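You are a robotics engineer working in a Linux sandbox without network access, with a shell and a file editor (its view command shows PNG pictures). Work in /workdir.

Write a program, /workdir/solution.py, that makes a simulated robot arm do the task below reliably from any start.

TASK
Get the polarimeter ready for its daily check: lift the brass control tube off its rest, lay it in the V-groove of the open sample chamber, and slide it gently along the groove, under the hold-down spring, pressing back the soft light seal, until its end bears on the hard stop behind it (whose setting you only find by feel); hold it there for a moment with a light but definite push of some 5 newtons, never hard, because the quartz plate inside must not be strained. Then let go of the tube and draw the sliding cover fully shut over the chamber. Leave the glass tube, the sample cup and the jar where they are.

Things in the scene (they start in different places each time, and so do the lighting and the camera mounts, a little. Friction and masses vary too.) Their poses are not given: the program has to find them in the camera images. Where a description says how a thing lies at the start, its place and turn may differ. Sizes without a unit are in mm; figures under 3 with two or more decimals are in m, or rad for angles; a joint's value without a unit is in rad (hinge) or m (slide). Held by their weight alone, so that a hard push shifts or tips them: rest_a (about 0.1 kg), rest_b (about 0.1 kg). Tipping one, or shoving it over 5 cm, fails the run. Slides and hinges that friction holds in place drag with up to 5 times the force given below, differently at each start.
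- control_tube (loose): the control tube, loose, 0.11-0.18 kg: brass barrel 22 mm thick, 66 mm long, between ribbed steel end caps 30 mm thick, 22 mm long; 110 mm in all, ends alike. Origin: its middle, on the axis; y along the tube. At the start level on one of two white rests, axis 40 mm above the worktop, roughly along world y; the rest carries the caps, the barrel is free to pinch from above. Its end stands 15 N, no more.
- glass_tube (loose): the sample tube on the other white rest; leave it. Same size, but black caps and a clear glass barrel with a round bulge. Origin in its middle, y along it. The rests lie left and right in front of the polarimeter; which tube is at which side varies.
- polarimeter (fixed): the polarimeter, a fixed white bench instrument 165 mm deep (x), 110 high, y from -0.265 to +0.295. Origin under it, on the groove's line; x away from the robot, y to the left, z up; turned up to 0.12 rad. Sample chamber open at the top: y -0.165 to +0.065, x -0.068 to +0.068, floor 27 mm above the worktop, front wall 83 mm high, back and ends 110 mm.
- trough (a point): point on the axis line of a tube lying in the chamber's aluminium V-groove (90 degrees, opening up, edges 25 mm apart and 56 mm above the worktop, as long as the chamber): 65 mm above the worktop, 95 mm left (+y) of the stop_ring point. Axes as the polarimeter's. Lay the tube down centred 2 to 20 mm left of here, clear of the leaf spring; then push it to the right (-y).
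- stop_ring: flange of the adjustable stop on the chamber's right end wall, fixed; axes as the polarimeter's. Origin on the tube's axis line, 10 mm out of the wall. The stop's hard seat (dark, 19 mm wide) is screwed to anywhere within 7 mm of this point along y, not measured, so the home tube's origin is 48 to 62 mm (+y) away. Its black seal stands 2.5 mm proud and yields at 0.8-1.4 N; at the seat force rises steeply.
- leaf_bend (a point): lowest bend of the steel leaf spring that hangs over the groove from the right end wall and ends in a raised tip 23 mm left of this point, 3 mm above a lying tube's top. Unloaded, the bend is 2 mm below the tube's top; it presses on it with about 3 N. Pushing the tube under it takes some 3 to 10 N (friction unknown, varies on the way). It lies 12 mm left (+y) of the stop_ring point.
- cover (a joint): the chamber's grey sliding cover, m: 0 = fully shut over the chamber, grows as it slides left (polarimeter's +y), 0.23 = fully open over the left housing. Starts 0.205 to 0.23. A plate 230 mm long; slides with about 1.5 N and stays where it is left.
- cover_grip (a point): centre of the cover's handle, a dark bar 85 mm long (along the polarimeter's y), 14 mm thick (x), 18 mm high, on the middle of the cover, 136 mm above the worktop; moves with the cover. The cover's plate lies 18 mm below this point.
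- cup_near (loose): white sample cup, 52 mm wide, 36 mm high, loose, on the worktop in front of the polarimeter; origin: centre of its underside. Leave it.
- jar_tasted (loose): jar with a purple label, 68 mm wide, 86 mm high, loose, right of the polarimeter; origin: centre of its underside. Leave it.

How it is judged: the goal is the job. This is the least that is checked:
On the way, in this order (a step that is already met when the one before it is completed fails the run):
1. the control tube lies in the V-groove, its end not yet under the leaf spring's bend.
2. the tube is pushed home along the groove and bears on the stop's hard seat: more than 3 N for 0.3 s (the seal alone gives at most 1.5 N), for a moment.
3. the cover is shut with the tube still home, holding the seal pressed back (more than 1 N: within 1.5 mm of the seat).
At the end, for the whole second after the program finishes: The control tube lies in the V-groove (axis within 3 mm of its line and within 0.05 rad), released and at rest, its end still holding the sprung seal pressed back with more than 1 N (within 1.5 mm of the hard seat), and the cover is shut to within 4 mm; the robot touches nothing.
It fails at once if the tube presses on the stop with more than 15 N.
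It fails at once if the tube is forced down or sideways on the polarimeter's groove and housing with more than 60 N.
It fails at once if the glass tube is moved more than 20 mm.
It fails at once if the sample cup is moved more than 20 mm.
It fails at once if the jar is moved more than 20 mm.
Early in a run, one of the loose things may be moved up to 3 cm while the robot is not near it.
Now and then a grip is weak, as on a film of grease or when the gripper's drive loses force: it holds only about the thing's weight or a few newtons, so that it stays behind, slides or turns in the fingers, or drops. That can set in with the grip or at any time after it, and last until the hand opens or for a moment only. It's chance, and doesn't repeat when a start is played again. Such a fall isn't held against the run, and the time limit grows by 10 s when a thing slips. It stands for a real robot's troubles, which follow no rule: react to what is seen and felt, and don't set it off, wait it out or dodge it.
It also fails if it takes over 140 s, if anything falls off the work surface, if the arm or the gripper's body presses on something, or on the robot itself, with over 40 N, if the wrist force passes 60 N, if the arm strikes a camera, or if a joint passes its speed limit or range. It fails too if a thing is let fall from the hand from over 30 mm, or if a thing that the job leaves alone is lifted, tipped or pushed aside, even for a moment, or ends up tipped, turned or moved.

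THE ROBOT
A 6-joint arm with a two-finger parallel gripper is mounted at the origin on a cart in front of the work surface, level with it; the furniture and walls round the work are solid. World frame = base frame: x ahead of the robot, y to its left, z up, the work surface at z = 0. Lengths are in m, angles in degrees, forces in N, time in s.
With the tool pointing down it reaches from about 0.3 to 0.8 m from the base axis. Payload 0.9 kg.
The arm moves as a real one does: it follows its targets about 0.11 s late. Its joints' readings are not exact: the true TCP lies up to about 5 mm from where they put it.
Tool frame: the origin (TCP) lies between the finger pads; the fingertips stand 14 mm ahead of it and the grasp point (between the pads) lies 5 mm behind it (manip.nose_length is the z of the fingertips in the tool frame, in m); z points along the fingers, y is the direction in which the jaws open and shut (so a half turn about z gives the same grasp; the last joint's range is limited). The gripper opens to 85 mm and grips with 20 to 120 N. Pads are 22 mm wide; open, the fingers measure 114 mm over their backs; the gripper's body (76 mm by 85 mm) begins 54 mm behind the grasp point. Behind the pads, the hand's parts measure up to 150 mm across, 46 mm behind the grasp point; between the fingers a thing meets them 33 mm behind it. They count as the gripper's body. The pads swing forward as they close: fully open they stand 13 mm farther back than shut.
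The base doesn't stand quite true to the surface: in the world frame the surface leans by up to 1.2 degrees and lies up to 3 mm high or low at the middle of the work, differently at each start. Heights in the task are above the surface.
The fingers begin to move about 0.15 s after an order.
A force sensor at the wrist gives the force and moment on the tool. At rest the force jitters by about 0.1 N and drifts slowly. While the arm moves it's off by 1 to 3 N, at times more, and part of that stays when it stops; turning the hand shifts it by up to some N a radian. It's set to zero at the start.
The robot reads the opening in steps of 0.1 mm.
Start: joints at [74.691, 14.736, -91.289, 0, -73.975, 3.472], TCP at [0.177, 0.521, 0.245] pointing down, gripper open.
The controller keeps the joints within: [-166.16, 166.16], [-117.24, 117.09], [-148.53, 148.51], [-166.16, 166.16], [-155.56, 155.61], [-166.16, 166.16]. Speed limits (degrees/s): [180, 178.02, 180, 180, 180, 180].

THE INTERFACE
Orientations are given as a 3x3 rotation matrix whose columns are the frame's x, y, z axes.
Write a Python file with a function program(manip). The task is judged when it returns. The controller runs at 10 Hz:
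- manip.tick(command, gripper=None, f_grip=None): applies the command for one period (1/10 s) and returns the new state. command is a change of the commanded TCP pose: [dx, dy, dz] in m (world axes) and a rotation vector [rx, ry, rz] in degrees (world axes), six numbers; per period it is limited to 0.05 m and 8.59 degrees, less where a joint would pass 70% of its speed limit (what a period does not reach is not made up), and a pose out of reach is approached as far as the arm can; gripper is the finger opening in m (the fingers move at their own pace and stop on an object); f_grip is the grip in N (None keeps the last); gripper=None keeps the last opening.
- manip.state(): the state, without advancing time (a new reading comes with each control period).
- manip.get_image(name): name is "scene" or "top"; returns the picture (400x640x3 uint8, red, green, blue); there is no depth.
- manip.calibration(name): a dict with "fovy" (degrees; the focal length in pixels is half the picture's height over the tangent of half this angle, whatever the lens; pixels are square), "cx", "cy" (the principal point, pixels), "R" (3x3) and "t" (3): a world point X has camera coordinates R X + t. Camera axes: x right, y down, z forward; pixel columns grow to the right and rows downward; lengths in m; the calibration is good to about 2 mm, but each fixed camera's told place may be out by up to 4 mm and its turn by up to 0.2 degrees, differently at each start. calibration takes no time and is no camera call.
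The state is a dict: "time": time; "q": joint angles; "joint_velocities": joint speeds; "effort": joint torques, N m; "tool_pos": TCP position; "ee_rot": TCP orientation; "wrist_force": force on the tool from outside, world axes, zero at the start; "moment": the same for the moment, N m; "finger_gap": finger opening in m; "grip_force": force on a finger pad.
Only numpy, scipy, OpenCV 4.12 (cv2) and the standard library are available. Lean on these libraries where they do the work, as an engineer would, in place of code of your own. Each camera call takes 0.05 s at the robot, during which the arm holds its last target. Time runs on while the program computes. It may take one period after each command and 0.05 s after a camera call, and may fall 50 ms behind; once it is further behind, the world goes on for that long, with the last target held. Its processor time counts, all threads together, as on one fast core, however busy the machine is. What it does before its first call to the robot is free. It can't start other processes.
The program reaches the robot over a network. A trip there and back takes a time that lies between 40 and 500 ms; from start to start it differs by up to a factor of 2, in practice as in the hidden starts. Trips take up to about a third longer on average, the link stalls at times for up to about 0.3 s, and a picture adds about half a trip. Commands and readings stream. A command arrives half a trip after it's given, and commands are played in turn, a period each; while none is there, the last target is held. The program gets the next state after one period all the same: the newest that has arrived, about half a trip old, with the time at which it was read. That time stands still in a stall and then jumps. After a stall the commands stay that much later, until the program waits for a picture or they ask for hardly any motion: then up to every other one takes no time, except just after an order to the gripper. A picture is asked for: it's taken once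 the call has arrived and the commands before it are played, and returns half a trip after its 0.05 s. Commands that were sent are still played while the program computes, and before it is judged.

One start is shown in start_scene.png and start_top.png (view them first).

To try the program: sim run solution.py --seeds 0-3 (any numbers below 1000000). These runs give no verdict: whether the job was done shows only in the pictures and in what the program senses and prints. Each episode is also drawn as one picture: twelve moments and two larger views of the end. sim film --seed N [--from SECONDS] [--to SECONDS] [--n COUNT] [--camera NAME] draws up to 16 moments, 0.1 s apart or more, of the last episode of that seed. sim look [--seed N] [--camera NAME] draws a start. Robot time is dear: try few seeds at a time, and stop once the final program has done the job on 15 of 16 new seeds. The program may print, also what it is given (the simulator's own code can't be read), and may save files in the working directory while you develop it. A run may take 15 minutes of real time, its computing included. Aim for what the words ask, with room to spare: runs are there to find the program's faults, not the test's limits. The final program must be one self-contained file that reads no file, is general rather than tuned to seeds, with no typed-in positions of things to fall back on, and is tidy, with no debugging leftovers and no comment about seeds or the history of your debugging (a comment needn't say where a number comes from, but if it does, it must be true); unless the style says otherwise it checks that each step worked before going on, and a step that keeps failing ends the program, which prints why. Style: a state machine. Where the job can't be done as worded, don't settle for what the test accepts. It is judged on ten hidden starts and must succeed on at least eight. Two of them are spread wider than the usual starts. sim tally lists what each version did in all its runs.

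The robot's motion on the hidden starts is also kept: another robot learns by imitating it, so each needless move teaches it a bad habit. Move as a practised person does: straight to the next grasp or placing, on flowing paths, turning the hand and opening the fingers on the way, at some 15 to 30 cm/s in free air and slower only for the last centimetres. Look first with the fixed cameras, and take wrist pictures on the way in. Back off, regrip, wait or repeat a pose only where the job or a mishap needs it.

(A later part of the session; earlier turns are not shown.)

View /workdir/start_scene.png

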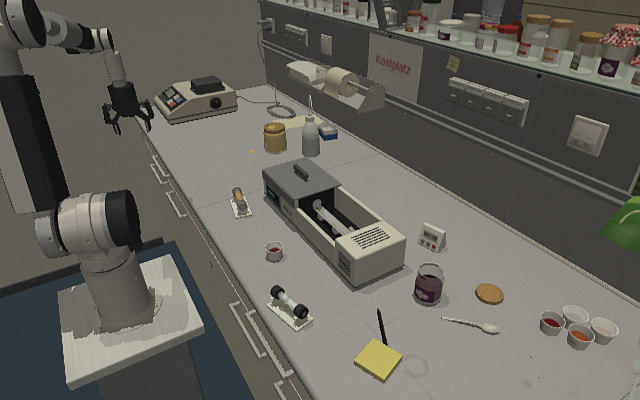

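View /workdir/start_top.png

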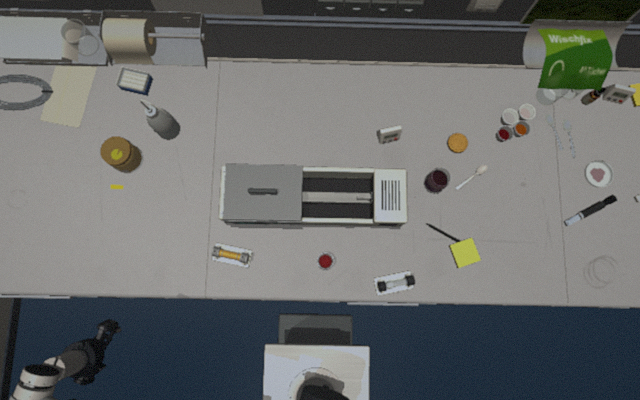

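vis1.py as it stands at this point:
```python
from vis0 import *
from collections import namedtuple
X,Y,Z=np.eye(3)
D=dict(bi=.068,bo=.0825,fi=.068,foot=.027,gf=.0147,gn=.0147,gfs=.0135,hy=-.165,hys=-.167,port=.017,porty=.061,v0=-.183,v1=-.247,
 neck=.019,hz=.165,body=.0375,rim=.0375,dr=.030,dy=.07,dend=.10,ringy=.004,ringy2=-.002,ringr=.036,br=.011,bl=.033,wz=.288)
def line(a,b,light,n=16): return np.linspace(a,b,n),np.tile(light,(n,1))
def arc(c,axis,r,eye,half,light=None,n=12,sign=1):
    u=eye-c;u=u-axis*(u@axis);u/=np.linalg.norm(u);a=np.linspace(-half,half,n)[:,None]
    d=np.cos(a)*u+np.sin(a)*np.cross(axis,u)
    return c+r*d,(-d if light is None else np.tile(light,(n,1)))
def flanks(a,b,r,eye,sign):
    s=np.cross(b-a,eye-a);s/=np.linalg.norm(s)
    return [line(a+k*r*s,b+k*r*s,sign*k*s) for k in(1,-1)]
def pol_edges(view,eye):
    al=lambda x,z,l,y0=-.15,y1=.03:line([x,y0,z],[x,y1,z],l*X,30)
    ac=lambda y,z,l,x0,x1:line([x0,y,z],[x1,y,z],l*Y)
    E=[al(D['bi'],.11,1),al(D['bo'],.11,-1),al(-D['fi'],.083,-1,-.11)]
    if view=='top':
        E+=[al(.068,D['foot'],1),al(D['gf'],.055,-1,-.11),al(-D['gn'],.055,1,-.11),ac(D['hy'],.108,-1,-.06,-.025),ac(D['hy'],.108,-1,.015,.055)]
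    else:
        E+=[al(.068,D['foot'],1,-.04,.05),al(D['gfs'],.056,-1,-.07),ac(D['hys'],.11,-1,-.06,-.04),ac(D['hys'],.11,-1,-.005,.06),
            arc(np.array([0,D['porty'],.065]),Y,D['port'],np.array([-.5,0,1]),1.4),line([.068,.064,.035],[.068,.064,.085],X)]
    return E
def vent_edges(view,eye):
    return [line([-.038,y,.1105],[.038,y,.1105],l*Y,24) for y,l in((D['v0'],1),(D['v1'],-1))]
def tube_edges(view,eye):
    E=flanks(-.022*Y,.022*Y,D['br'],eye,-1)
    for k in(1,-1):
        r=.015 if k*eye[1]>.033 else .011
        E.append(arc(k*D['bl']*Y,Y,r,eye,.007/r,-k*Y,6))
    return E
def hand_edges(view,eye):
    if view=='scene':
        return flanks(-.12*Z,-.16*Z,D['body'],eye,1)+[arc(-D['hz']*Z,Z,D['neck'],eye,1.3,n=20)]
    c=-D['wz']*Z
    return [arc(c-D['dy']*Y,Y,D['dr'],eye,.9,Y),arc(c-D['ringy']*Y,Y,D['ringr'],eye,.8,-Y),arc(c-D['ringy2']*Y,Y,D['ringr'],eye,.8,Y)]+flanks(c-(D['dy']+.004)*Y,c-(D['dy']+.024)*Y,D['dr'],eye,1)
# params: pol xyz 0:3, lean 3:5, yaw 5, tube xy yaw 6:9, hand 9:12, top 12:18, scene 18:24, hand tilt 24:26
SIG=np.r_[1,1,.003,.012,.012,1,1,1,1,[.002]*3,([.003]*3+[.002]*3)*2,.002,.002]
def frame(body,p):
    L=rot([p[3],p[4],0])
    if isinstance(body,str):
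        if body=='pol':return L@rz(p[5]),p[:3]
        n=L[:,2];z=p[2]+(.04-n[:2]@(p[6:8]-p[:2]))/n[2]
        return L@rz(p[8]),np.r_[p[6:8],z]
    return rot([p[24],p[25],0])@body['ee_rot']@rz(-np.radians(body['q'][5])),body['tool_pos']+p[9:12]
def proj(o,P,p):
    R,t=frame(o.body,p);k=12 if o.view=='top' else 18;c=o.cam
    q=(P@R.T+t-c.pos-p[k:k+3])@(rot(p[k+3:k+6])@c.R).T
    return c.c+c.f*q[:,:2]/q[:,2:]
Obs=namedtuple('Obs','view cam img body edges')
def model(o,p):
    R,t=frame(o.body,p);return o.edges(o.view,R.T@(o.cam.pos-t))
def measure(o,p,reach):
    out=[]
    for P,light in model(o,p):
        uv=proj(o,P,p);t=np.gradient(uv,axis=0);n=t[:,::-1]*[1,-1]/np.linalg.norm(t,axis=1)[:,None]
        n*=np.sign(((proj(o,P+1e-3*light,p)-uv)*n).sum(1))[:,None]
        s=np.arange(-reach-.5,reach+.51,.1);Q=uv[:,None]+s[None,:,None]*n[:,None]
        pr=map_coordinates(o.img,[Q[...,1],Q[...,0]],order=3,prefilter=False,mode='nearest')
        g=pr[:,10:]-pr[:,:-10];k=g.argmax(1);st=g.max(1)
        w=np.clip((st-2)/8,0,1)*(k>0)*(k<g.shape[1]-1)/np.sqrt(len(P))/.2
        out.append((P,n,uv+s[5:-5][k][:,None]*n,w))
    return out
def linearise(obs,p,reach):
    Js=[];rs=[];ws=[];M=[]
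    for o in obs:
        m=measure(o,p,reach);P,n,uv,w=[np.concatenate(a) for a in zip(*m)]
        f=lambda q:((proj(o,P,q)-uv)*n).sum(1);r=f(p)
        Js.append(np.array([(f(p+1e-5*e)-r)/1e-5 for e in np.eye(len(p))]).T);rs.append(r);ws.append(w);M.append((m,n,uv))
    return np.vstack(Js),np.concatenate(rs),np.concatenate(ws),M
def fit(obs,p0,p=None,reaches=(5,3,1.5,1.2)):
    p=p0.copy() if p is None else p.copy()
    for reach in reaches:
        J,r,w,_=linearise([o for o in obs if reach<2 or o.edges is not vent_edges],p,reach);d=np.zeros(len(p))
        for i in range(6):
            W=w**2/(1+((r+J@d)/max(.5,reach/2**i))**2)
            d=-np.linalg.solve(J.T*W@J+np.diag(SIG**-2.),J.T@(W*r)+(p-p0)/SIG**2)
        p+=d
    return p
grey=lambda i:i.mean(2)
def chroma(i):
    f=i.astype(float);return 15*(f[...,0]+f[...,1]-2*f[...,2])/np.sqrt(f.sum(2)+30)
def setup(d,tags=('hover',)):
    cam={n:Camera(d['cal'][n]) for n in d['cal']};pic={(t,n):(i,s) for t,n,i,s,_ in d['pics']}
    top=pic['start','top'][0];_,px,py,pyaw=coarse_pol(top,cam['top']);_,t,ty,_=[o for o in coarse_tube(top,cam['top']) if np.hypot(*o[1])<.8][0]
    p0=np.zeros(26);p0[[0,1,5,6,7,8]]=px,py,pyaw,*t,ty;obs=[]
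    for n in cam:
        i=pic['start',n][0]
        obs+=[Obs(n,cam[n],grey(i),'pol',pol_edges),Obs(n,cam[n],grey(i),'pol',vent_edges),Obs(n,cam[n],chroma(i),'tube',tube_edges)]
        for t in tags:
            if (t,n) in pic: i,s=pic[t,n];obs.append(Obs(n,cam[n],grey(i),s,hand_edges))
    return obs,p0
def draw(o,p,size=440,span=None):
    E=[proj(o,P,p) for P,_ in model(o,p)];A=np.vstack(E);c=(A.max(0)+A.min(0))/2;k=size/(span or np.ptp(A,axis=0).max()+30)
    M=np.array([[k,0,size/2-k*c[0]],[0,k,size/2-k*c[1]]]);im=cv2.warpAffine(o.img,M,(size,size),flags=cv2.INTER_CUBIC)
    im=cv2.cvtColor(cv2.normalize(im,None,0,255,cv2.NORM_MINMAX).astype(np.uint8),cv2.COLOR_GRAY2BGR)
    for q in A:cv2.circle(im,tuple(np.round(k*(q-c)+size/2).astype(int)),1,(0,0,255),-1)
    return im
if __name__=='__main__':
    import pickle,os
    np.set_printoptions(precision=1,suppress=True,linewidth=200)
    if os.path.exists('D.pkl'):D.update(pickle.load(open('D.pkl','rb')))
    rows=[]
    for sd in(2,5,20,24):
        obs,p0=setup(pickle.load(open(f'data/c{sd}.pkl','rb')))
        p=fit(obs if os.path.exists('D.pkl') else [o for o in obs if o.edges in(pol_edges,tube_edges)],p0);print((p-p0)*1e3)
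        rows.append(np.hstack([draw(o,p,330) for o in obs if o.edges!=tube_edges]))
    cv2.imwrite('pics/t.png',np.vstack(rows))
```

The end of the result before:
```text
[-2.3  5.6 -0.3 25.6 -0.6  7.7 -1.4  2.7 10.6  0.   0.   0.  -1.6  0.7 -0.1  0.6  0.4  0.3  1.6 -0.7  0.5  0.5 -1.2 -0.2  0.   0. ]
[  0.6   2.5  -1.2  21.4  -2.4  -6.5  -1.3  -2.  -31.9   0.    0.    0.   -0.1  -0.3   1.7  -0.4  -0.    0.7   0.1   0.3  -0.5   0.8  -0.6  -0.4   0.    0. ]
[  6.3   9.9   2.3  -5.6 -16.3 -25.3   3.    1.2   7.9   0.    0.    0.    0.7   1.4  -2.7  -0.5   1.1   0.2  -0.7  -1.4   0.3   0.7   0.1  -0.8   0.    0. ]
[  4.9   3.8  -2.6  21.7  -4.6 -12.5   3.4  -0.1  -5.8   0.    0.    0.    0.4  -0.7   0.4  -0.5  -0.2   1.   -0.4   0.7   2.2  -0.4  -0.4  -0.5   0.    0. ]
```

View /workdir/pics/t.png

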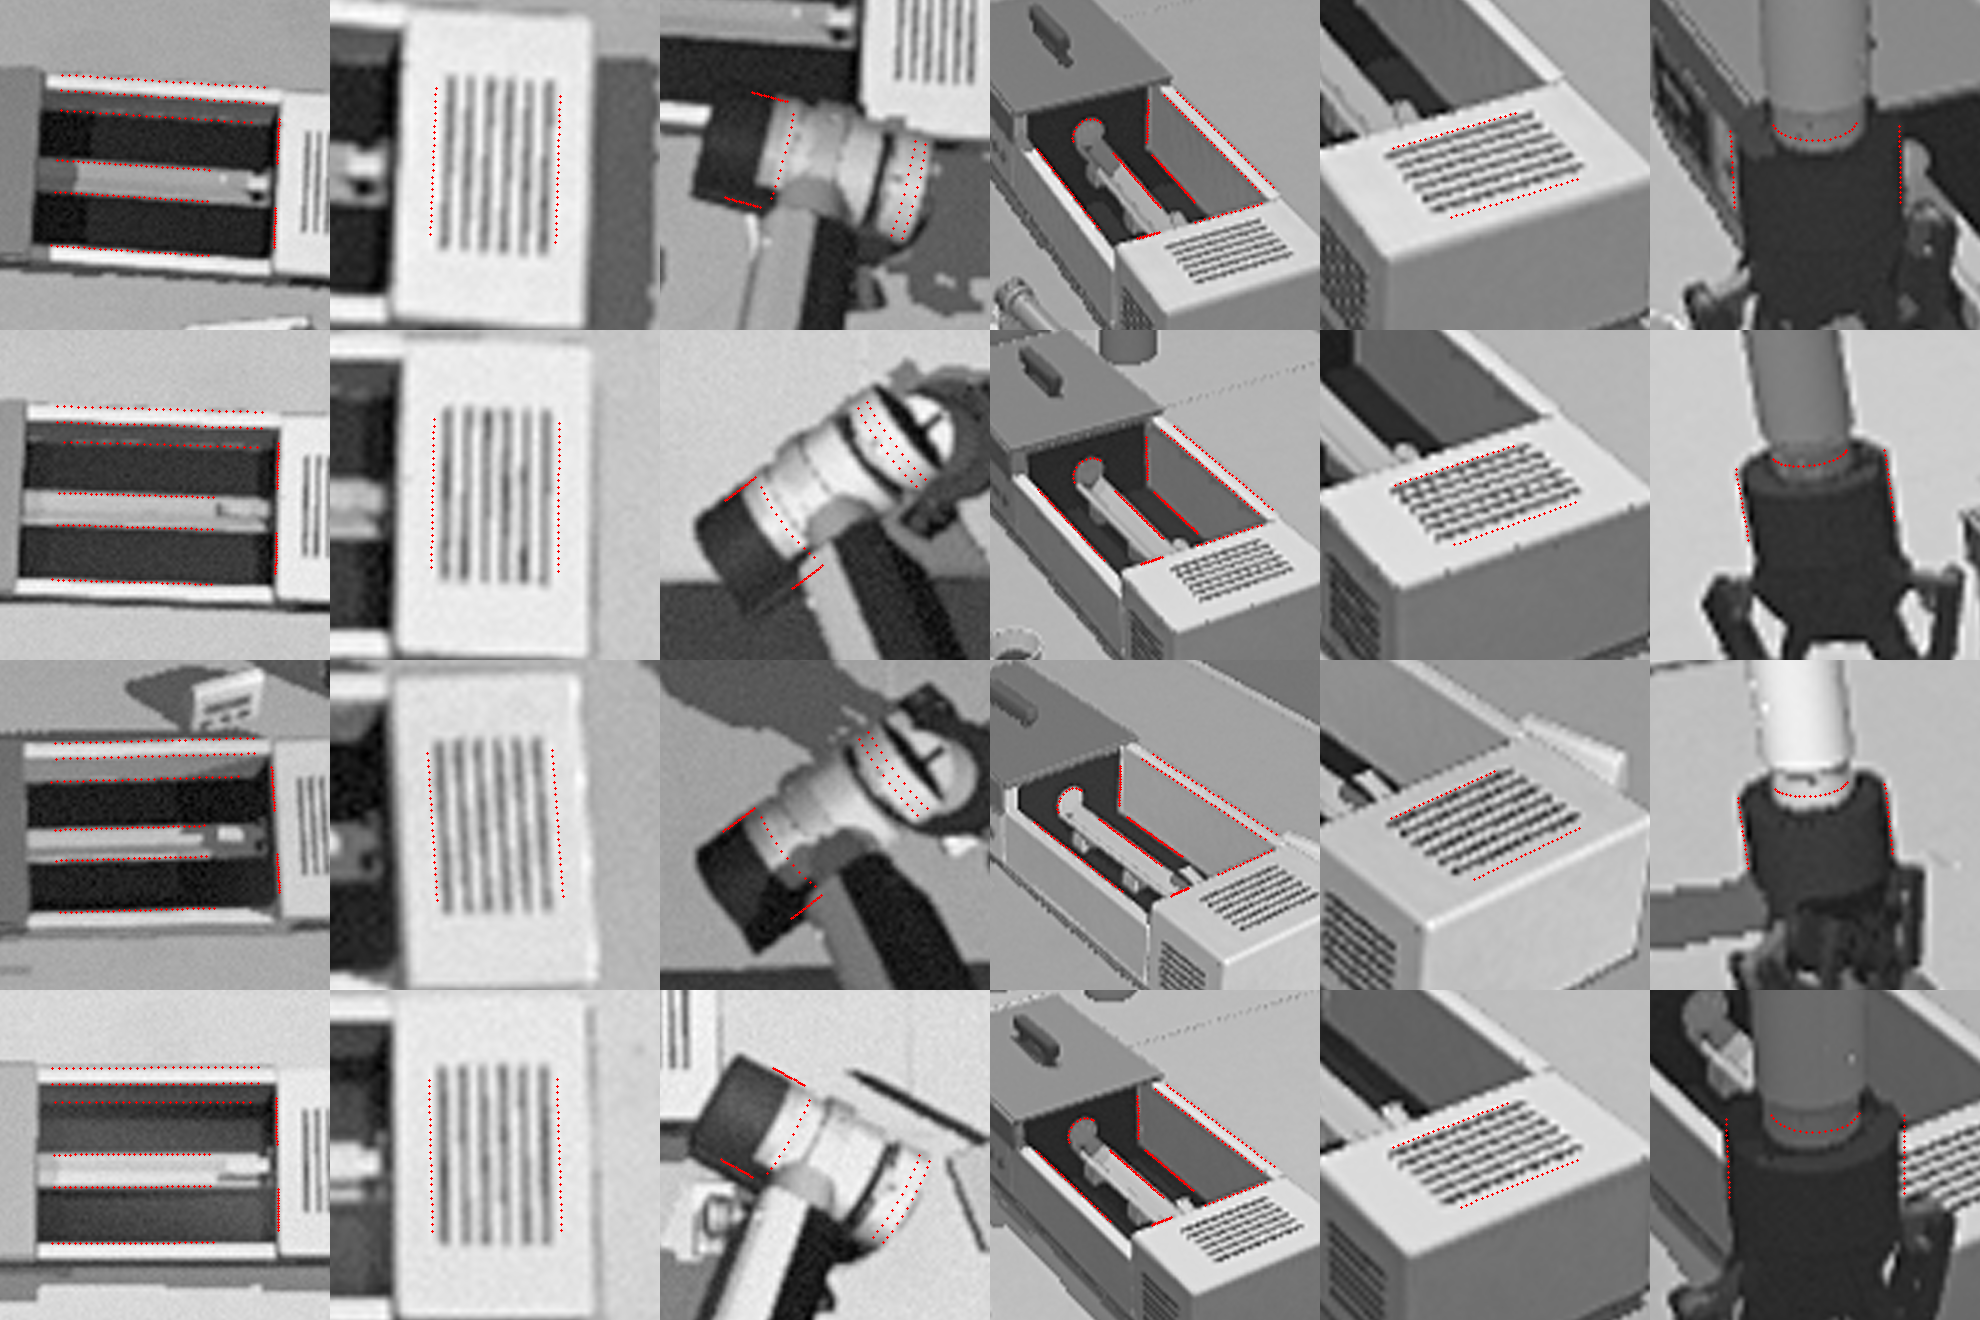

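```bash
cd /workdir; cat > calib.py <<'E'
from vis1 import *
import pickle
np.set_printoptions(precision=1,suppress=True,linewidth=220)
D.update(dy=.081,ringy=.019,ringy2=.013,hz=.158,v0=-.1855,v1=-.2445,tz=.124,ty=-.154,tf=-.03,tb=.05)
seeds=(2,5,7,11,15,20,23,24);data={s:pickle.load(open(f'data/c{s}.pkl','rb')) for s in seeds}
def touch(d,p):
    R,t=frame('pol',p);r=[]
    for k,ax,key in(('top',2,'tz'),('end',1,'ty'),('front',0,'tf'),('back',0,'tb')):
        P,F=d['T'][k];r.append(((P+p[9:12]-t)@R)[ax]-D[key] if F>2.4 else 0)
    return np.array(r)
S={s:setup(data[s],('hover','housing')) for s in seeds};keys=[k for k in D if k not in('dend','wz')];D0=dict(D)
sig=np.array([.0005 if k in('bi','fi','tz') else .001 if k in('foot','ty','bl') else .004 for k in keys])
for it in range(6):
    H=np.diag(sig**-2.);g=np.array([D[k]-D0[k] for k in keys])/sig**2
    for s in seeds:
        obs,p0=S[s];p=fit(obs,p0);J,r,w,M=linearise(obs,p,2 if it<2 else 1.2)
        def f():return np.concatenate([(proj(o,np.vstack([P for P,_ in model(o,p)]),p)*m[1]).sum(1) for o,m in zip(obs,M)]+[touch(data[s],p)])
        f0=f();JD=[]
        for k in keys:D[k]+=1e-5;JD.append((f()-f0)/1e-5);D[k]-=1e-5
        JD=np.array(JD).T;rt=touch(data[s],p);Jt=np.array([(touch(data[s],p+1e-5*e)-rt)/1e-5 for e in np.eye(26)]).T
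        W=np.r_[w**2/(1+(r/(1 if it<2 else .5))**2),[1/.0007**2]*4];J=np.vstack([J,Jt]);r=np.r_[r,rt]
        A=J.T*W@J+np.diag(SIG**-2.);B=J.T*W@JD;ga=J.T@(W*r)+(p-p0)/SIG**2
        H+=JD.T*W@JD-B.T@np.linalg.solve(A,B);g+=JD.T@(W*r)-B.T@np.linalg.solve(A,ga)
    d=-np.linalg.solve(H,g)
    for k,x in zip(keys,d):D[k]+=x
    print(abs(d).max())
print({k:round(float(v)*1e3,1) for k,v in D.items()});pickle.dump(D,open('D.pkl','wb'))
for tags in(('hover',),('hover','housing'),()):
  print(tags)
  for s in seeds:
    obs,p0=setup(data[s],tags);p=fit(obs,p0);print(s,touch(data[s],p)*1e3,(p-p0)[[2,3,4,9,10,11]]*1e3,p[12:]*1e3,'tube',(frame('tube',p)[1]-p[9:12])*1e3)
for s in seeds:
    obs,p0=setup(data[s]);p=fit(obs,p0)
    print(s,' | '.join(' '.join('%4.1f'%(np.average(((proj(o,P,p)-uv)*n).sum(1),weights=w+1e-9)) if w.sum()*.2/len(w)**.5>.3 else '  - ' for P,n,uv,w in measure(o,p,1.5)) for o in obs))
E
time python3 calib.py; python3 vis1.py
```

View /workdir/pics/t.png

```text
0.004600475813061802
0.0010417354008876048
0.00022729997102793667
0.00017601307211544354
0.00017494882756210448
0.0001406312537661728
{'bi': 69.0, 'bo': 81.8, 'fi': 67.7, 'foot': 27.3, 'gf': 16.8, 'gn': 15.0, 'gfs': 15.3, 'hy': -165.8, 'hys': -170.1, 'port': 17.0, 'porty': 59.3, 'v0': -187.7, 'v1': -243.8, 'neck': 19.4, 'hz': 159.6, 'body': 37.4, 'rim': 37.5, 'dr': 30.7, 'dy': 79.8, 'dend': 100.0, 'ringy': 19.3, 'ringy2': 11.5, 'ringr': 31.4, 'br': 9.9, 'bl': 32.7, 'wz': 288.0, 'tz': 124.5, 'ty': -155.9, 'tf': -27.7, 'tb': 54.4}
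('hover',)
2 [ 0.1 -1.   0.8  0.3] [ 1.2 18.7 -2.5  1.   0.   0.1] [-3.2  0.3 -1.9  0.6 -0.1  1.2  1.  -0.3  0.5  0.4 -1.1 -1.3  0.1  0.5] tube [ 419.7 -160.1   38. ]
5 [-0.2  1.   0.1  0. ] [ 1.1 16.5 -0.7  0.2  0.2 -0.7] [-0.2 -0.8  0.5  0.4 -0.1  0.4 -0.2  0.5 -0.1  0.4 -0.2 -0.3 -0.2 -0.4] tube [371.7 231.9  43.8]
7 [ 1.6 -2.1 -1.4 -0.7] [ 1.9 16.2 -6.2  0.2 -0.8 -0.5] [-0.9 -0.  -0.7  1.3  0.4 -0.1  0.5  1.8  0.   0.2 -0.3  0.2 -0.2 -0.4] tube [ 441.6 -227.2   36.6]
11 [-0.7  0.6 -0.5 -1. ] [ 0.2 -5.1 -1.8 -1.7 -0.3 -0.1] [ 1.5 -0.2 -1.  -1.3 -0.5 -0.7  2.4  0.8  1.  -0.8 -0.7 -0.9  0.2 -0.3] tube [463.  398.6  37.7]
15 [1.8 0.9 2.1 0.8] [-1.3 21.7 -5.2  0.5  0.3  0.8] [-0.3 -1.4 -1.2 -0.4 -1.  -0.4 -0.9  0.7  0.6  0.4  1.1  0.2  0.   0.3] tube [481.3 123.8  40.4]
20 [ 1.5  2.7 -3.4 -2.2] [  3.2 -10.3 -11.2   0.1  -0.1  -0.3] [ 0.1  1.8 -3.  -0.9  0.9 -0.5 -0.3 -1.6  0.5  0.5  0.8 -1.   0.1  0.2] tube [409.7 261.7  37. ]
23 [ 0.8 -1.1 -2.1  0. ] [ 4.1 -7.7 -6.7  0.2 -0.7 -0.6] [-0.4  0.9 -1.6  0.8  0.8  1.  -0.1  0.8 -1.   0.4 -0.7 -1.  -0.1 -0.3] tube [ 454.1 -178.5   44.6]
24 [ 1.6 -1.3 -0.5 -0.6] [-0.4 16.6 -6.9 -0.3  0.4 -1.2] [ 0.4 -2.1  1.  -0.7 -1.1  2.   0.4  1.1  2.2 -0.6 -1.2 -1.4 -0.2 -0.1] tube [ 414.2 -272.6   34.5]
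('hover', 'housing')
2 [-0.3 -0.9  0.6  0.2] [ 1.2 18.9 -3.1  1.1  0.2 -0.3] [-3.   0.4 -1.3  0.6 -0.1  0.7  0.6 -0.9  0.9  0.3 -1.2 -1.  -0.   0.3] tube [ 419.7 -160.2   38.2]
5 [ 0.1 -0.3  0.4  0. ] [ 1.6 16.2  0.8  0.1 -0.7  0.1] [ 0.2 -0.9 -1.1  0.7  0.1  1.  -0.4  2.6 -0.9  0.2 -0.8 -0.6 -0.4 -0.6] tube [371.6 232.5  43.7]
7 [ 1.5 -1.5 -1.7 -1. ] [ 2.4 16.2 -7.   0.1 -0.5 -0.2] [-0.2 -1.  -2.5  1.4  0.7 -2.  -0.1  2.1  0.4  0.1 -1.  -0.4 -0.5 -0.7] tube [ 441.8 -227.4   36.6]
11 [-0.6 -0.1  0.6  0.1] [ 0.6 -5.2 -0.3 -1.5 -1.   0.6] [ 1.4 -0.3 -2.1 -1.2 -0.5 -1.8  2.   2.6  0.2 -1.  -1.3 -1.8  0.2 -0.4] tube [462.8 398.9  37.8]
15 [ 0.5 -0.1  2.6  1.3] [-0.1 20.  -4.6  0.4 -0.7  1.1] [-0.6 -1.8 -3.3 -0.7 -1.2 -1.  -0.2  3.4  0.9  1.2  0.5  0.9  0.1  0.4] tube [481.3 123.9  41.1]
20 [ 0.5  1.2 -1.6 -0.4] [  4.6 -11.7  -9.4   0.1  -1.3   0.5] [-0.3  1.  -5.1 -0.6  1.  -2.2  0.1  2.  -0.7  0.5  0.2 -1.6  0.   0.2] tube [409.5 261.9  37.7]
23 [ 0.5 -0.9 -1.7  0. ] [ 4.5 -7.7 -6.9  0.2 -0.7 -0.5] [-0.6  0.7 -2.6  0.6  0.7  0.5  0.1  0.9 -0.9  0.4 -0.6 -0.9  0.  -0.2] tube [ 454.  -178.6   44.9]
24 [ 1.  -0.7 -0.2 -0.3] [ 0.7 17.7 -8.7 -0.2  1.1 -0.9] [ 0.7 -3.3 -2.1 -1.  -0.6  0.8 -0.3  0.9  3.3 -0.8 -1.5 -1.9 -0.5 -0.4] tube [ 414.2 -272.8   34.7]
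()
2 [-0.1 -1.6 -1.8 -2.2] [ 1.3 18.8 -3.   0.   0.   0. ] [-1.6  0.3 -2.   0.6  0.1  1.2  1.6 -0.3  0.7  0.1 -1.6 -1.   0.   0. ] tube [ 422.2 -159.8   38.1]
5 [ 1.8  0.7 -1.1  0. ] [-0.2 16.3 -1.2  0.   0.   0. ] [-0.5 -0.5  1.1 -0.3 -0.3  0.5  0.5  0.5 -0.8  0.8 -0.5 -0.5  0.   0. ] tube [372.8 232.5  41.6]
7 [ 2.5  0.3 -2.2 -1.5] [ 1.5 16.  -5.9  0.   0.   0. ] [-1.4 -0.7 -1.2  0.7 -0.3 -0.2  1.4  0.7 -0.3  0.5 -0.3  0.   0.   0. ] tube [ 442.2 -229.6   35.8]
11 [-0.7  1.8  4.7  4.2] [ 0.  -6.  -1.4  0.   0.   0. ] [-0.5 -0.7 -0.9 -0.1 -0.3 -0.3  0.5  0.7  0.8 -0.4  0.4 -0.3  0.   0. ] tube [457.5 398.   37.2]
15 [ 0.5 -0.6  0.6 -0.6] [-0.6 22.4 -5.6  0.   0.   0. ] [ 0.5 -0.9 -0.6 -0.6 -0.6 -0.5 -0.5  0.9  1.3  0.   1.   0.2  0.   0. ] tube [482.8 125.1  41.9]
20 [ 2.3  2.7 -3.7 -2.4] [  2.6 -10.8 -11.9   0.    0.    0. ] [ 0.5  1.8 -2.8 -0.5  1.1 -0.6 -0.5 -1.8  0.3  0.6  0.7 -0.6  0.   0. ] tube [409.8 262.   35.8]
23 [ 2.   0.9 -3.   0. ] [ 3.5 -7.5 -6.6  0.   0.   0. ] [-0.6  0.3 -2.1  0.2  0.3  1.   0.6 -0.3 -1.4  0.7 -0.8 -1.1  0.   0. ] tube [ 454.9 -180.6   43.4]
24 [ 4.3 -2.6  0.3  0.2] [-1.8 17.  -6.8  0.   0.   0. ] [ 0.2 -1.4  0.5 -0.5 -0.9  2.1 -0.2  1.4  1.3 -0.6 -1.  -1.4  0.   0. ] tube [ 413.4 -271.4   31.8]
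2 -0.1  0.1  0.2  0.4  0.1  0.0  0.0  0.1 |  0.2 -0.1 | -0.3 -0.0  0.1 -0.1 | -0.0  0.1  0.7 -0.4   -  |  0.0 -0.0 -0.2 -0.1  0.0  0.0  0.0 -0.0  0.1 | -0.0 -0.1 |  0.3  0.1 -0.0  0.2 |  0.0 -0.1 -0.0
5 -0.0  0.0  0.2  0.6 -0.0 -0.0 -0.1  0.1 |  0.0  0.0 |  0.0 -0.2  0.0 -0.0 |  0.1  0.0  0.4  0.0   -  |  0.0 -0.0 -0.0 -0.0  0.1 -0.1  0.0 -0.1  0.1 | -0.2 -0.1 |  0.1  0.2  0.1  0.4 | -0.1  0.0  0.0
7 -0.1  0.1  0.0  0.2  0.1  0.0 -0.0  0.1 |  0.1 -0.0 | -0.1 -0.1  0.1  0.1 |  0.1 -0.1  0.2  0.3  0.9 | -0.0 -0.0 -0.2 -0.2 -0.1 -0.1  0.1  0.0  0.0 | -0.1 -0.2 |  0.2  0.2  0.2  0.1 | -0.4 -0.0  0.0
11 -0.1  0.0  0.1  0.4  0.1  0.0  0.2  0.1 |  0.2 -0.1 | -0.3 -0.2 -0.2 -0.2 |  0.2  0.3  0.2 -0.2 -0.9 | -0.3 -0.0 -0.2  0.0 -0.0 -0.0  0.0 -0.1  0.1 |  0.0 -0.1 |  0.2  0.1 -0.1 -0.0 |  0.1  0.0  0.0
15 -0.0  0.1  0.1  0.2 -0.1 -0.1 -0.0 -0.0 |  0.0  0.1 | -0.3 -0.1 -0.1 -0.1 |  0.0  0.1  0.4 -0.0   -  |  0.0 -0.0 -0.2 -0.1 -0.0  0.0 -0.0 -0.1  0.1 | -0.1 -0.1 |  0.3  0.1  0.1  0.4 | -0.1 -0.0 -0.0
20 -0.1  0.3  0.1  0.2 -0.0  0.3 -0.3 -0.3 | -0.2  0.2 | -0.2 -0.1 -0.1 -0.3 |  0.1  0.5  0.3  0.0   -  |  0.0  0.1 -0.2 -0.1 -0.0 -0.1 -0.1  0.3 -0.0 | -0.1  0.1 |  0.1  0.2 -0.0  0.2 | -0.1 -0.1  0.0
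23 -0.2  0.1  0.2  0.2  0.0  0.2  0.1  0.1 |  0.2 -0.2 | -0.2 -0.2 -0.0 -0.1 | -0.1  0.1  0.5  0.1   -  | -0.1 -0.0 -0.2 -0.0 -0.1  0.1  0.1 -0.1  0.0 | -0.1 -0.1 |  0.2  0.2  0.1  0.1 | -0.5 -0.0  0.0
24 -0.1 -0.1  0.2  0.2 -0.1 -0.2  0.1 -0.1 | -0.0  0.0 | -0.3 -0.1 -0.1 -0.1 |  0.0 -0.2 -0.3 -0.0   -  |  0.0 -0.1 -0.2 -0.1  0.0 -0.1  0.1 -0.0  0.1 | -0.1 -0.1 |  0.2  0.0  0.1  0.1 | -0.1  0.1  0.0
[-4.4  5.   1.2 18.7 -2.5  3.4 -3.5  1.4 23.2  1.   0.   0.1 -3.2  0.3 -1.9  0.6 -0.1  1.2  1.  -0.3  0.5  0.4 -1.1 -1.3  0.1  0.5]
[ -1.5   2.3   1.1  16.5  -0.7 -11.3  -2.4  -3.3 -27.    0.2   0.2  -0.7  -0.2  -0.8   0.5   0.4  -0.1   0.4  -0.2   0.5  -0.1   0.4  -0.2  -0.3  -0.2  -0.4]
[  5.1  11.4   3.2 -10.3 -11.2 -31.2   2.6   1.3  11.6   0.1  -0.1  -0.3   0.1   1.8  -3.   -0.9   0.9  -0.5  -0.3  -1.6   0.5   0.5   0.8  -1.    0.1   0.2]
[  4.8   2.1  -0.4  16.6  -6.9 -16.8   3.1  -2.7   5.   -0.3   0.4  -1.2   0.4  -2.1   1.   -0.7  -1.1   2.    0.4   1.1   2.2  -0.6  -1.2  -1.4  -0.2  -0.1]

real	0m11.424s
user	0m11.757s
sys	0m0.305s
```

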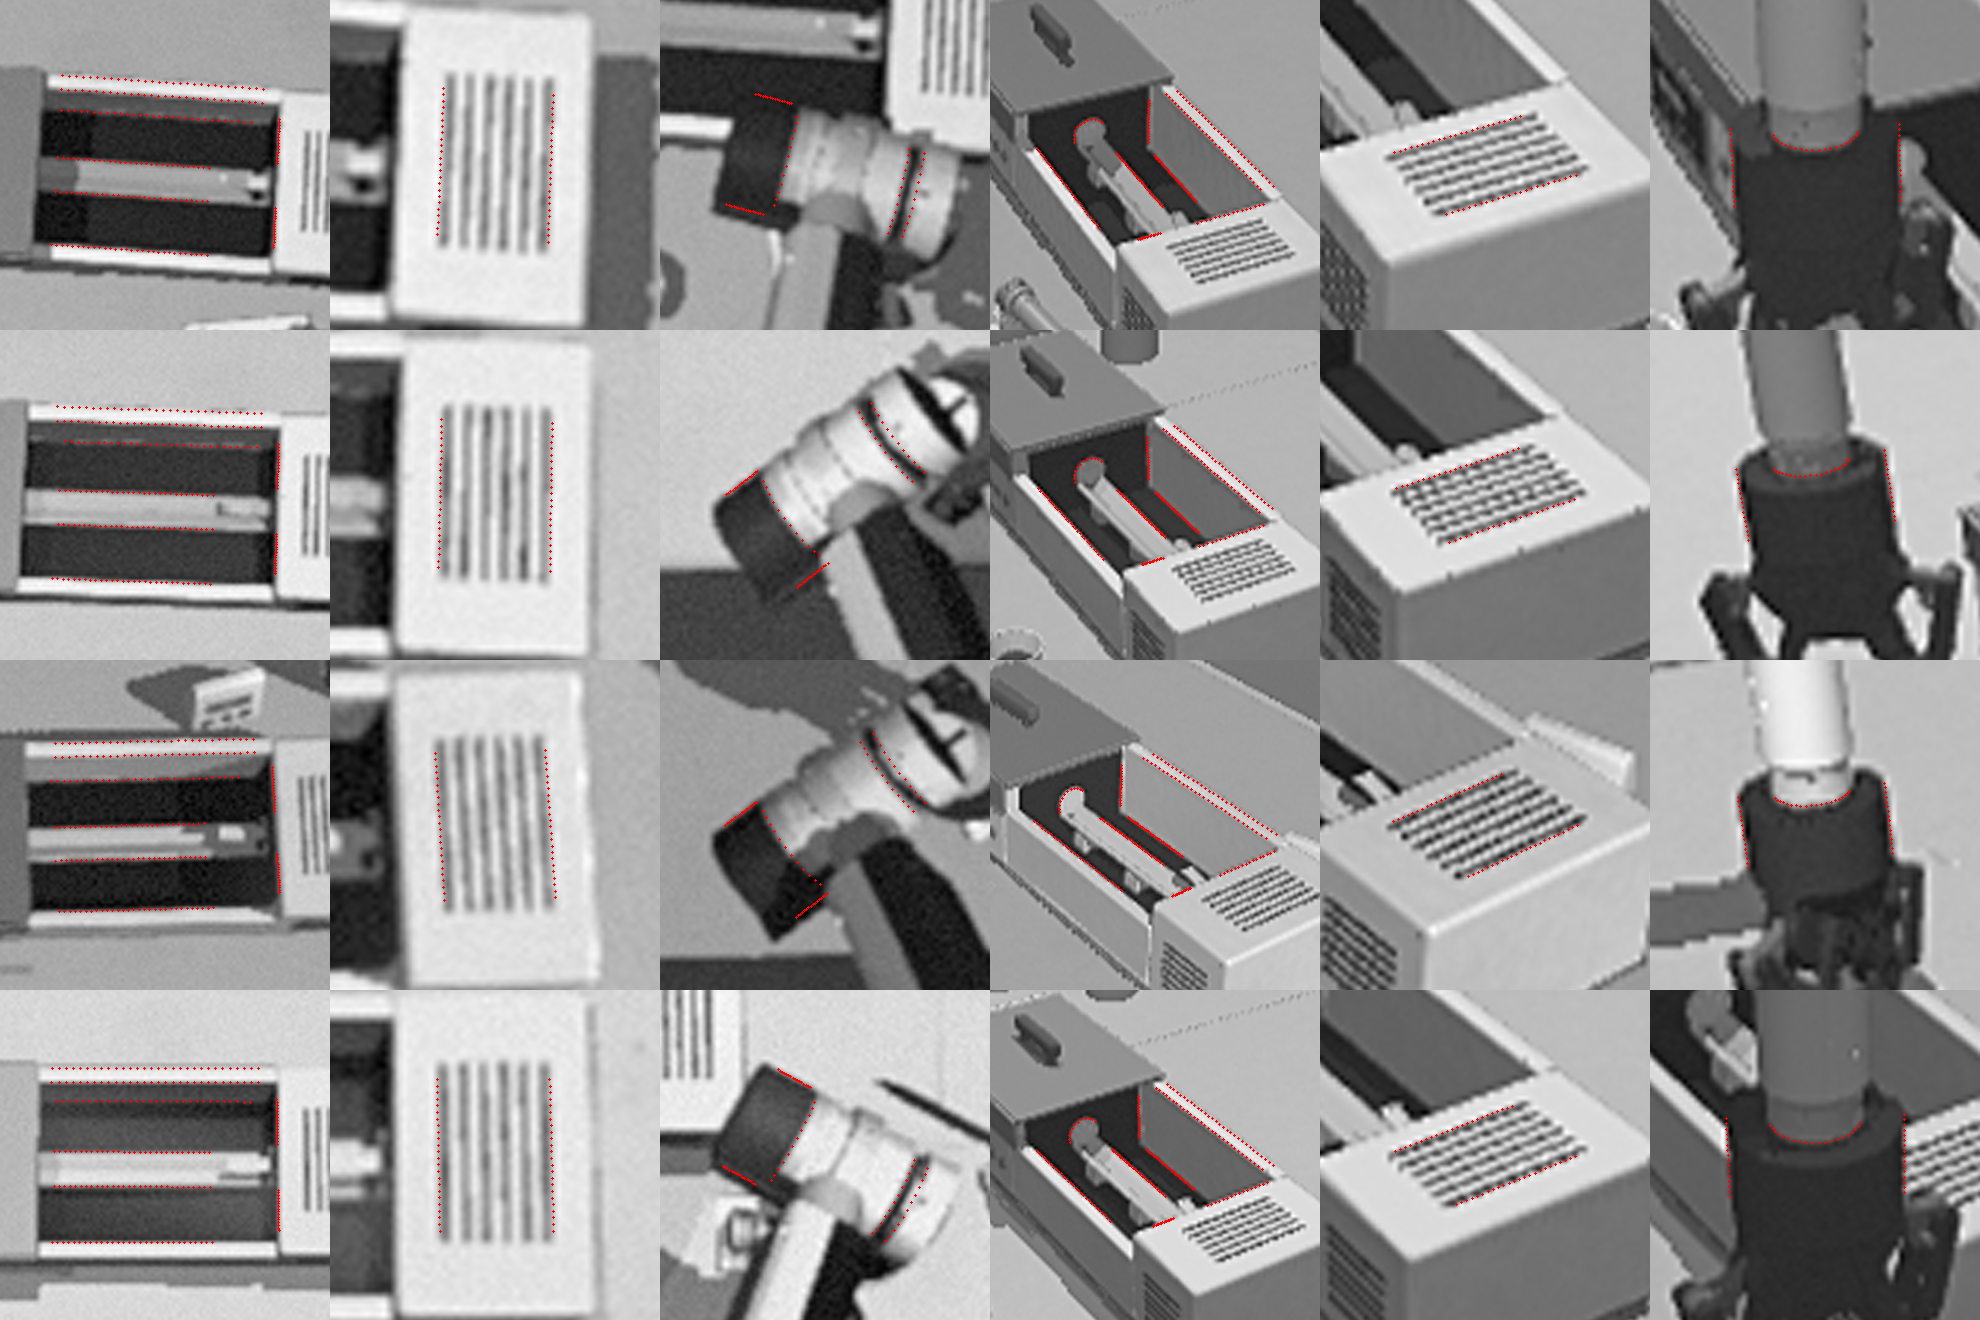

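```bash
cd /workdir; python3 - <<'E'
s=open('vis1.py').read()
s=s.replace("D=dict(","D=dict(ut=0,vt=0,us=0,vs=0,fis=.068,bis=.068,brs=.011,bln=.033,")
s=s.replace("E=[al(D['bi'],.11,1),al(D['bo'],.11,-1),al(-D['fi'],.083,-1,-.11)]","k='s'*(view=='scene');E=[al(D['bi'+k],.11,1),al(D['bo'],.11,-1),al(-D['fi'+k],.083,-1,-.11)]")
s=s.replace("E+=[al(.068,D['foot'],1),al(D['gf']","E+=[al(D['gf']")
s=s.replace("D['br'],eye","D['br'+'s'*(view=='scene')],eye").replace("arc(k*D['bl']*Y","arc(k*D['bln' if view=='scene' and r>.012 else 'bl']*Y")
s=s.replace(",arc(c-D['ringy2']*Y,Y,D['ringr'],eye,.8,Y)]+flanks(c-(D['dy']+.004)*Y,c-(D['dy']+.024)*Y,D['dr'],eye,1)","]+flanks(c-(D['dy']+.004)*Y,c-(D['dy']+.024)*Y,D['dr'],eye,1)[:1]")
s=s.replace("return c.c+c.f*q","return c.c+100*np.array([D['u'+o.view[0]],D['v'+o.view[0]]])+c.f*q")
s=s.replace("if (t,n) in pic:","if (t,n) in pic and (t,n)!=('start','top'):")
open('vis1.py','w').write(s)
s=open('calib.py').read()
s=s.replace("setup(data[s],('hover','housing'))","setup(data[s],('start','hover','housing'))").replace("(('hover',),('hover','housing'),())","(('hover',),('start','hover'))")
open('calib.py','w').write(s)
E
grep -n "rz(-np.radians" vis1.py; python3 calib.py
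```

```text
45:    return rot([p[24],p[25],0])@body['ee_rot']@rz(-np.radians(body['q'][5])),body['tool_pos']+p[9:12]
0.005168973992111585
0.0003905369714484353
0.000529708616264344
6.858298676088078e-05
2.1396805341079692e-05
3.421454185795556e-05
{'ut': -1.6, 'vt': -1.9, 'us': -3.2, 'vs': 0.8, 'fis': 69.3, 'bis': 68.0, 'brs': 10.4, 'bln': 34.1, 'bi': 68.3, 'bo': 80.9, 'fi': 68.0, 'foot': 26.9, 'gf': 16.0, 'gn': 15.8, 'gfs': 14.5, 'hy': -166.4, 'hys': -170.9, 'port': 16.4, 'porty': 59.6, 'v0': -188.3, 'v1': -244.5, 'neck': 19.3, 'hz': 159.6, 'body': 37.3, 'rim': 37.5, 'dr': 31.1, 'dy': 79.9, 'dend': 100.0, 'ringy': 19.3, 'ringy2': 13.0, 'ringr': 31.0, 'br': 9.4, 'bl': 32.4, 'wz': 288.0, 'tz': 124.3, 'ty': -156.4, 'tf': -28.6, 'tb': 53.4}
('hover',)
2 [-0.  -1.2  0.7  0.2] [ 1.7 19.2 -1.3  0.8 -0.   0.2] [-2.   0.2 -2.6  0.9  0.2  0.8  0.3 -0.2  0.5  0.3 -0.9 -0.5 -0.   0.2] tube [ 419.7 -159.9   38.5]
5 [ 0.2  0.4 -0.1  0. ] [ 1.4 17.8 -0.2  0.2 -0.  -0.6] [ 0.5 -0.3  0.1  0.2  0.   0.5 -1.   0.4 -0.1  0.4 -0.1 -0.1 -0.1 -0.2] tube [372.  232.   44.2]
7 [ 1.4 -1.9 -1.4 -0.6] [ 2.3 16.9 -7.   0.  -0.6 -0.8] [ 0.3 -0.2 -0.8  1.8  0.7 -0.7 -0.4  1.6  0.2  0.2 -0.   1.1 -0.4 -0.7] tube [ 441.4 -227.2   36.9]
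11 [-0.8  0.9 -0.4 -0.9] [ 0.4 -4.6 -1.9 -1.6 -0.2 -0.3] [ 2.  -0.1 -0.8 -1.4 -0.3 -0.6  1.7  0.7  1.  -0.8 -0.5 -0.6  0.2 -0.1] tube [463.  398.3  38.3]
15 [1.9 0.6 2.1 0.8] [-1.  22.6 -3.1  0.5  0.1  0.8] [ 0.4 -1.1 -1.3 -0.5 -0.9 -0.3 -1.6  0.8  0.5  0.4  1.2  0.3  0.1  0.2] tube [481.4 123.8  41. ]
20 [ 1.5  2.  -3.2 -1.9] [  3.5 -10.3 -10.7   0.   -0.5  -0.2] [ 0.9  2.1 -3.  -0.6  1.  -0.2 -1.  -0.8 -0.1  0.4  0.8 -0.8  0.2  0. ] tube [409.5 261.9  37.4]
23 [ 0.7 -1.3 -2.   0. ] [ 4.4 -7.1 -6.7  0.  -0.8 -0.7] [ 0.5  1.  -1.8  0.9  1.1  0.4 -0.5  0.8 -1.1  0.5 -0.3 -0.3 -0.1 -0.4] tube [ 454.1 -178.2   44.9]
24 [ 1.2 -1.1 -0.2 -0.3] [-0.  16.6 -5.6 -0.4  0.5 -1.4] [ 1.2 -2.2  0.9 -0.5 -0.9  1.5 -0.4  1.   2.4 -0.5 -0.8 -0.7 -0.3 -0.2] tube [ 413.9 -272.7   35.3]
('start', 'hover')
2 [-0.1 -1.3  0.6  0. ] [ 1.7 17.9  0.4  0.7 -0.6  0.4] [-1.9 -0.3 -2.7  0.8  0.1  0.7  0.3  1.8 -0.   0.9 -2.  -1.2 -0.   0.2] tube [ 419.8 -159.9   38.7]
5 [0.4 0.2 0.2 0. ] [ 1.6 18.6  2.5  0.3 -0.4 -0.4] [ 0.5 -0.5 -0.3  0.3  0.   0.3 -1.1  1.4 -0.4  0.5 -0.6 -2.6 -0.2 -0.3] tube [372.  232.   44.9]
7 [ 1.4 -1.9 -1.5 -0.7] [ 2.4 16.8 -5.9 -0.  -0.8 -0.7] [ 0.2 -0.3 -0.7  1.7  0.6 -1.  -0.2  2.2 -0.2  0.2 -0.3  0.1 -0.4 -0.8] tube [ 441.3 -227.1   37.1]
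11 [-0.8  0.7 -0.5 -0.9] [ 0.5 -4.9 -2.  -1.7 -0.4 -0.2] [ 2.  -0.1 -0.9 -1.5 -0.3 -0.5  1.8  1.   0.8 -0.8 -0.6 -0.3  0.2 -0.1] tube [463.1 398.4  38.1]
15 [1.7 0.1 2.3 0.9] [-0.6 21.7 -1.1  0.4 -0.7  1.2] [ 0.4 -1.6 -2.1 -0.5 -1.  -0.4 -1.3  3.2 -0.   0.9  0.4 -0.5  0.   0.1] tube [481.5 123.9  41.1]
20 [ 2.   1.1 -2.8 -1.6] [  3.7 -10.1  -8.   -0.1  -1.3   0.4] [ 0.9  1.8 -4.3 -0.6  1.  -0.5 -0.7  1.  -0.3  0.8  0.2 -2.7  0.2  0.1] tube [409.6 262.2  37.8]
23 [ 0.8 -1.2 -2.   0. ] [ 4.4 -7.4 -5.6  0.  -1.1 -0.5] [ 0.4  0.8 -1.8  0.9  1.   0.4 -0.5  1.7 -1.4  0.6 -0.9 -1.  -0.1 -0.5] tube [ 454.  -178.2   45.1]
24 [ 1.  -1.1 -0.5 -0.6] [ 0.4 17.6 -4.6 -0.3  0.5 -1.5] [ 1.3 -2.2  1.1 -0.8 -0.9  0.7 -0.5  1.   1.9 -1.2 -1.3 -3.1 -0.3 -0. ] tube [ 413.9 -272.4   35.6]
2 -0.1  0.1  0.0  0.0  0.0  0.1  0.1 |  0.2 -0.0 | -0.1  0.1  0.1  0.0 |  0.0  0.0 -0.5 |  0.0 -0.0 -0.0  0.0  0.0  0.0  0.0  0.0  0.2 | -0.0 -0.1 |  0.0 -0.0 -0.1  0.0 | -0.0 -0.1 -0.0
5  0.0  0.0  0.0 -0.1 -0.0 -0.1  0.0 | -0.0  0.0 |  0.1  0.0  0.1  0.0 |  0.0  0.0  0.0 |  0.0 -0.0  0.2  0.1  0.1 -0.1  0.0 -0.0  0.2 | -0.1 -0.1 | -0.1  0.0  0.1  0.3 | -0.1  0.0  0.0
7 -0.1  0.1 -0.1  0.0  0.0  0.0  0.1 |  0.1  0.0 |  0.0 -0.0  0.1  0.3 |  0.0 -0.0  0.2 | -0.0 -0.0 -0.0 -0.1 -0.1 -0.1  0.0  0.0  0.1 | -0.1 -0.2 | -0.0  0.0  0.1 -0.1 | -0.4 -0.1  0.0
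11 -0.1  0.1 -0.1  0.1  0.0  0.2  0.1 |  0.2 -0.0 | -0.1  0.0 -0.1 -0.1 |  0.1  0.3  0.0 | -0.3 -0.0 -0.1  0.1 -0.0  0.0  0.0 -0.0  0.1 |  0.0 -0.1 |  0.1 -0.0 -0.1 -0.1 |  0.0 -0.0 -0.0
15  0.0  0.1 -0.0 -0.0 -0.1 -0.0 -0.0 |  0.0  0.1 | -0.1  0.1  0.0 -0.0 |  0.0  0.0 -0.0 | -0.0 -0.0 -0.1 -0.0 -0.0 -0.0 -0.0 -0.0  0.2 | -0.1 -0.1 |  0.1 -0.0  0.1  0.3 |  0.0 -0.0 -0.0
20 -0.1  0.4 -0.0 -0.0  0.3 -0.3 -0.3 | -0.2  0.2 | -0.0  0.0 -0.0 -0.1 |  0.1  0.4  0.0 |  0.0  0.1 -0.1  0.0 -0.0 -0.1 -0.1  0.2 -0.0 | -0.0  0.1 | -0.0  0.0 -0.1  0.0 | -0.1 -0.1  0.0
23 -0.1  0.2 -0.0 -0.0  0.3  0.2  0.1 |  0.2 -0.2 |  0.0 -0.1 -0.0 -0.0 | -0.0 -0.0  0.1 | -0.1 -0.0 -0.0  0.0 -0.1  0.1  0.1 -0.0  0.0 | -0.1 -0.2 | -0.0  0.1 -0.0 -0.0 | -0.6  0.0  0.0
24 -0.0 -0.0  0.0 -0.1 -0.2  0.1 -0.2 | -0.0  0.0 | -0.1  0.0 -0.0 -0.0 | -0.1 -0.1  0.0 | -0.0 -0.1 -0.0 -0.0  0.0 -0.2  0.1  0.0  0.2 | -0.0 -0.1 |  0.0 -0.1 -0.0 -0.0 | -0.1  0.1  0.0
```

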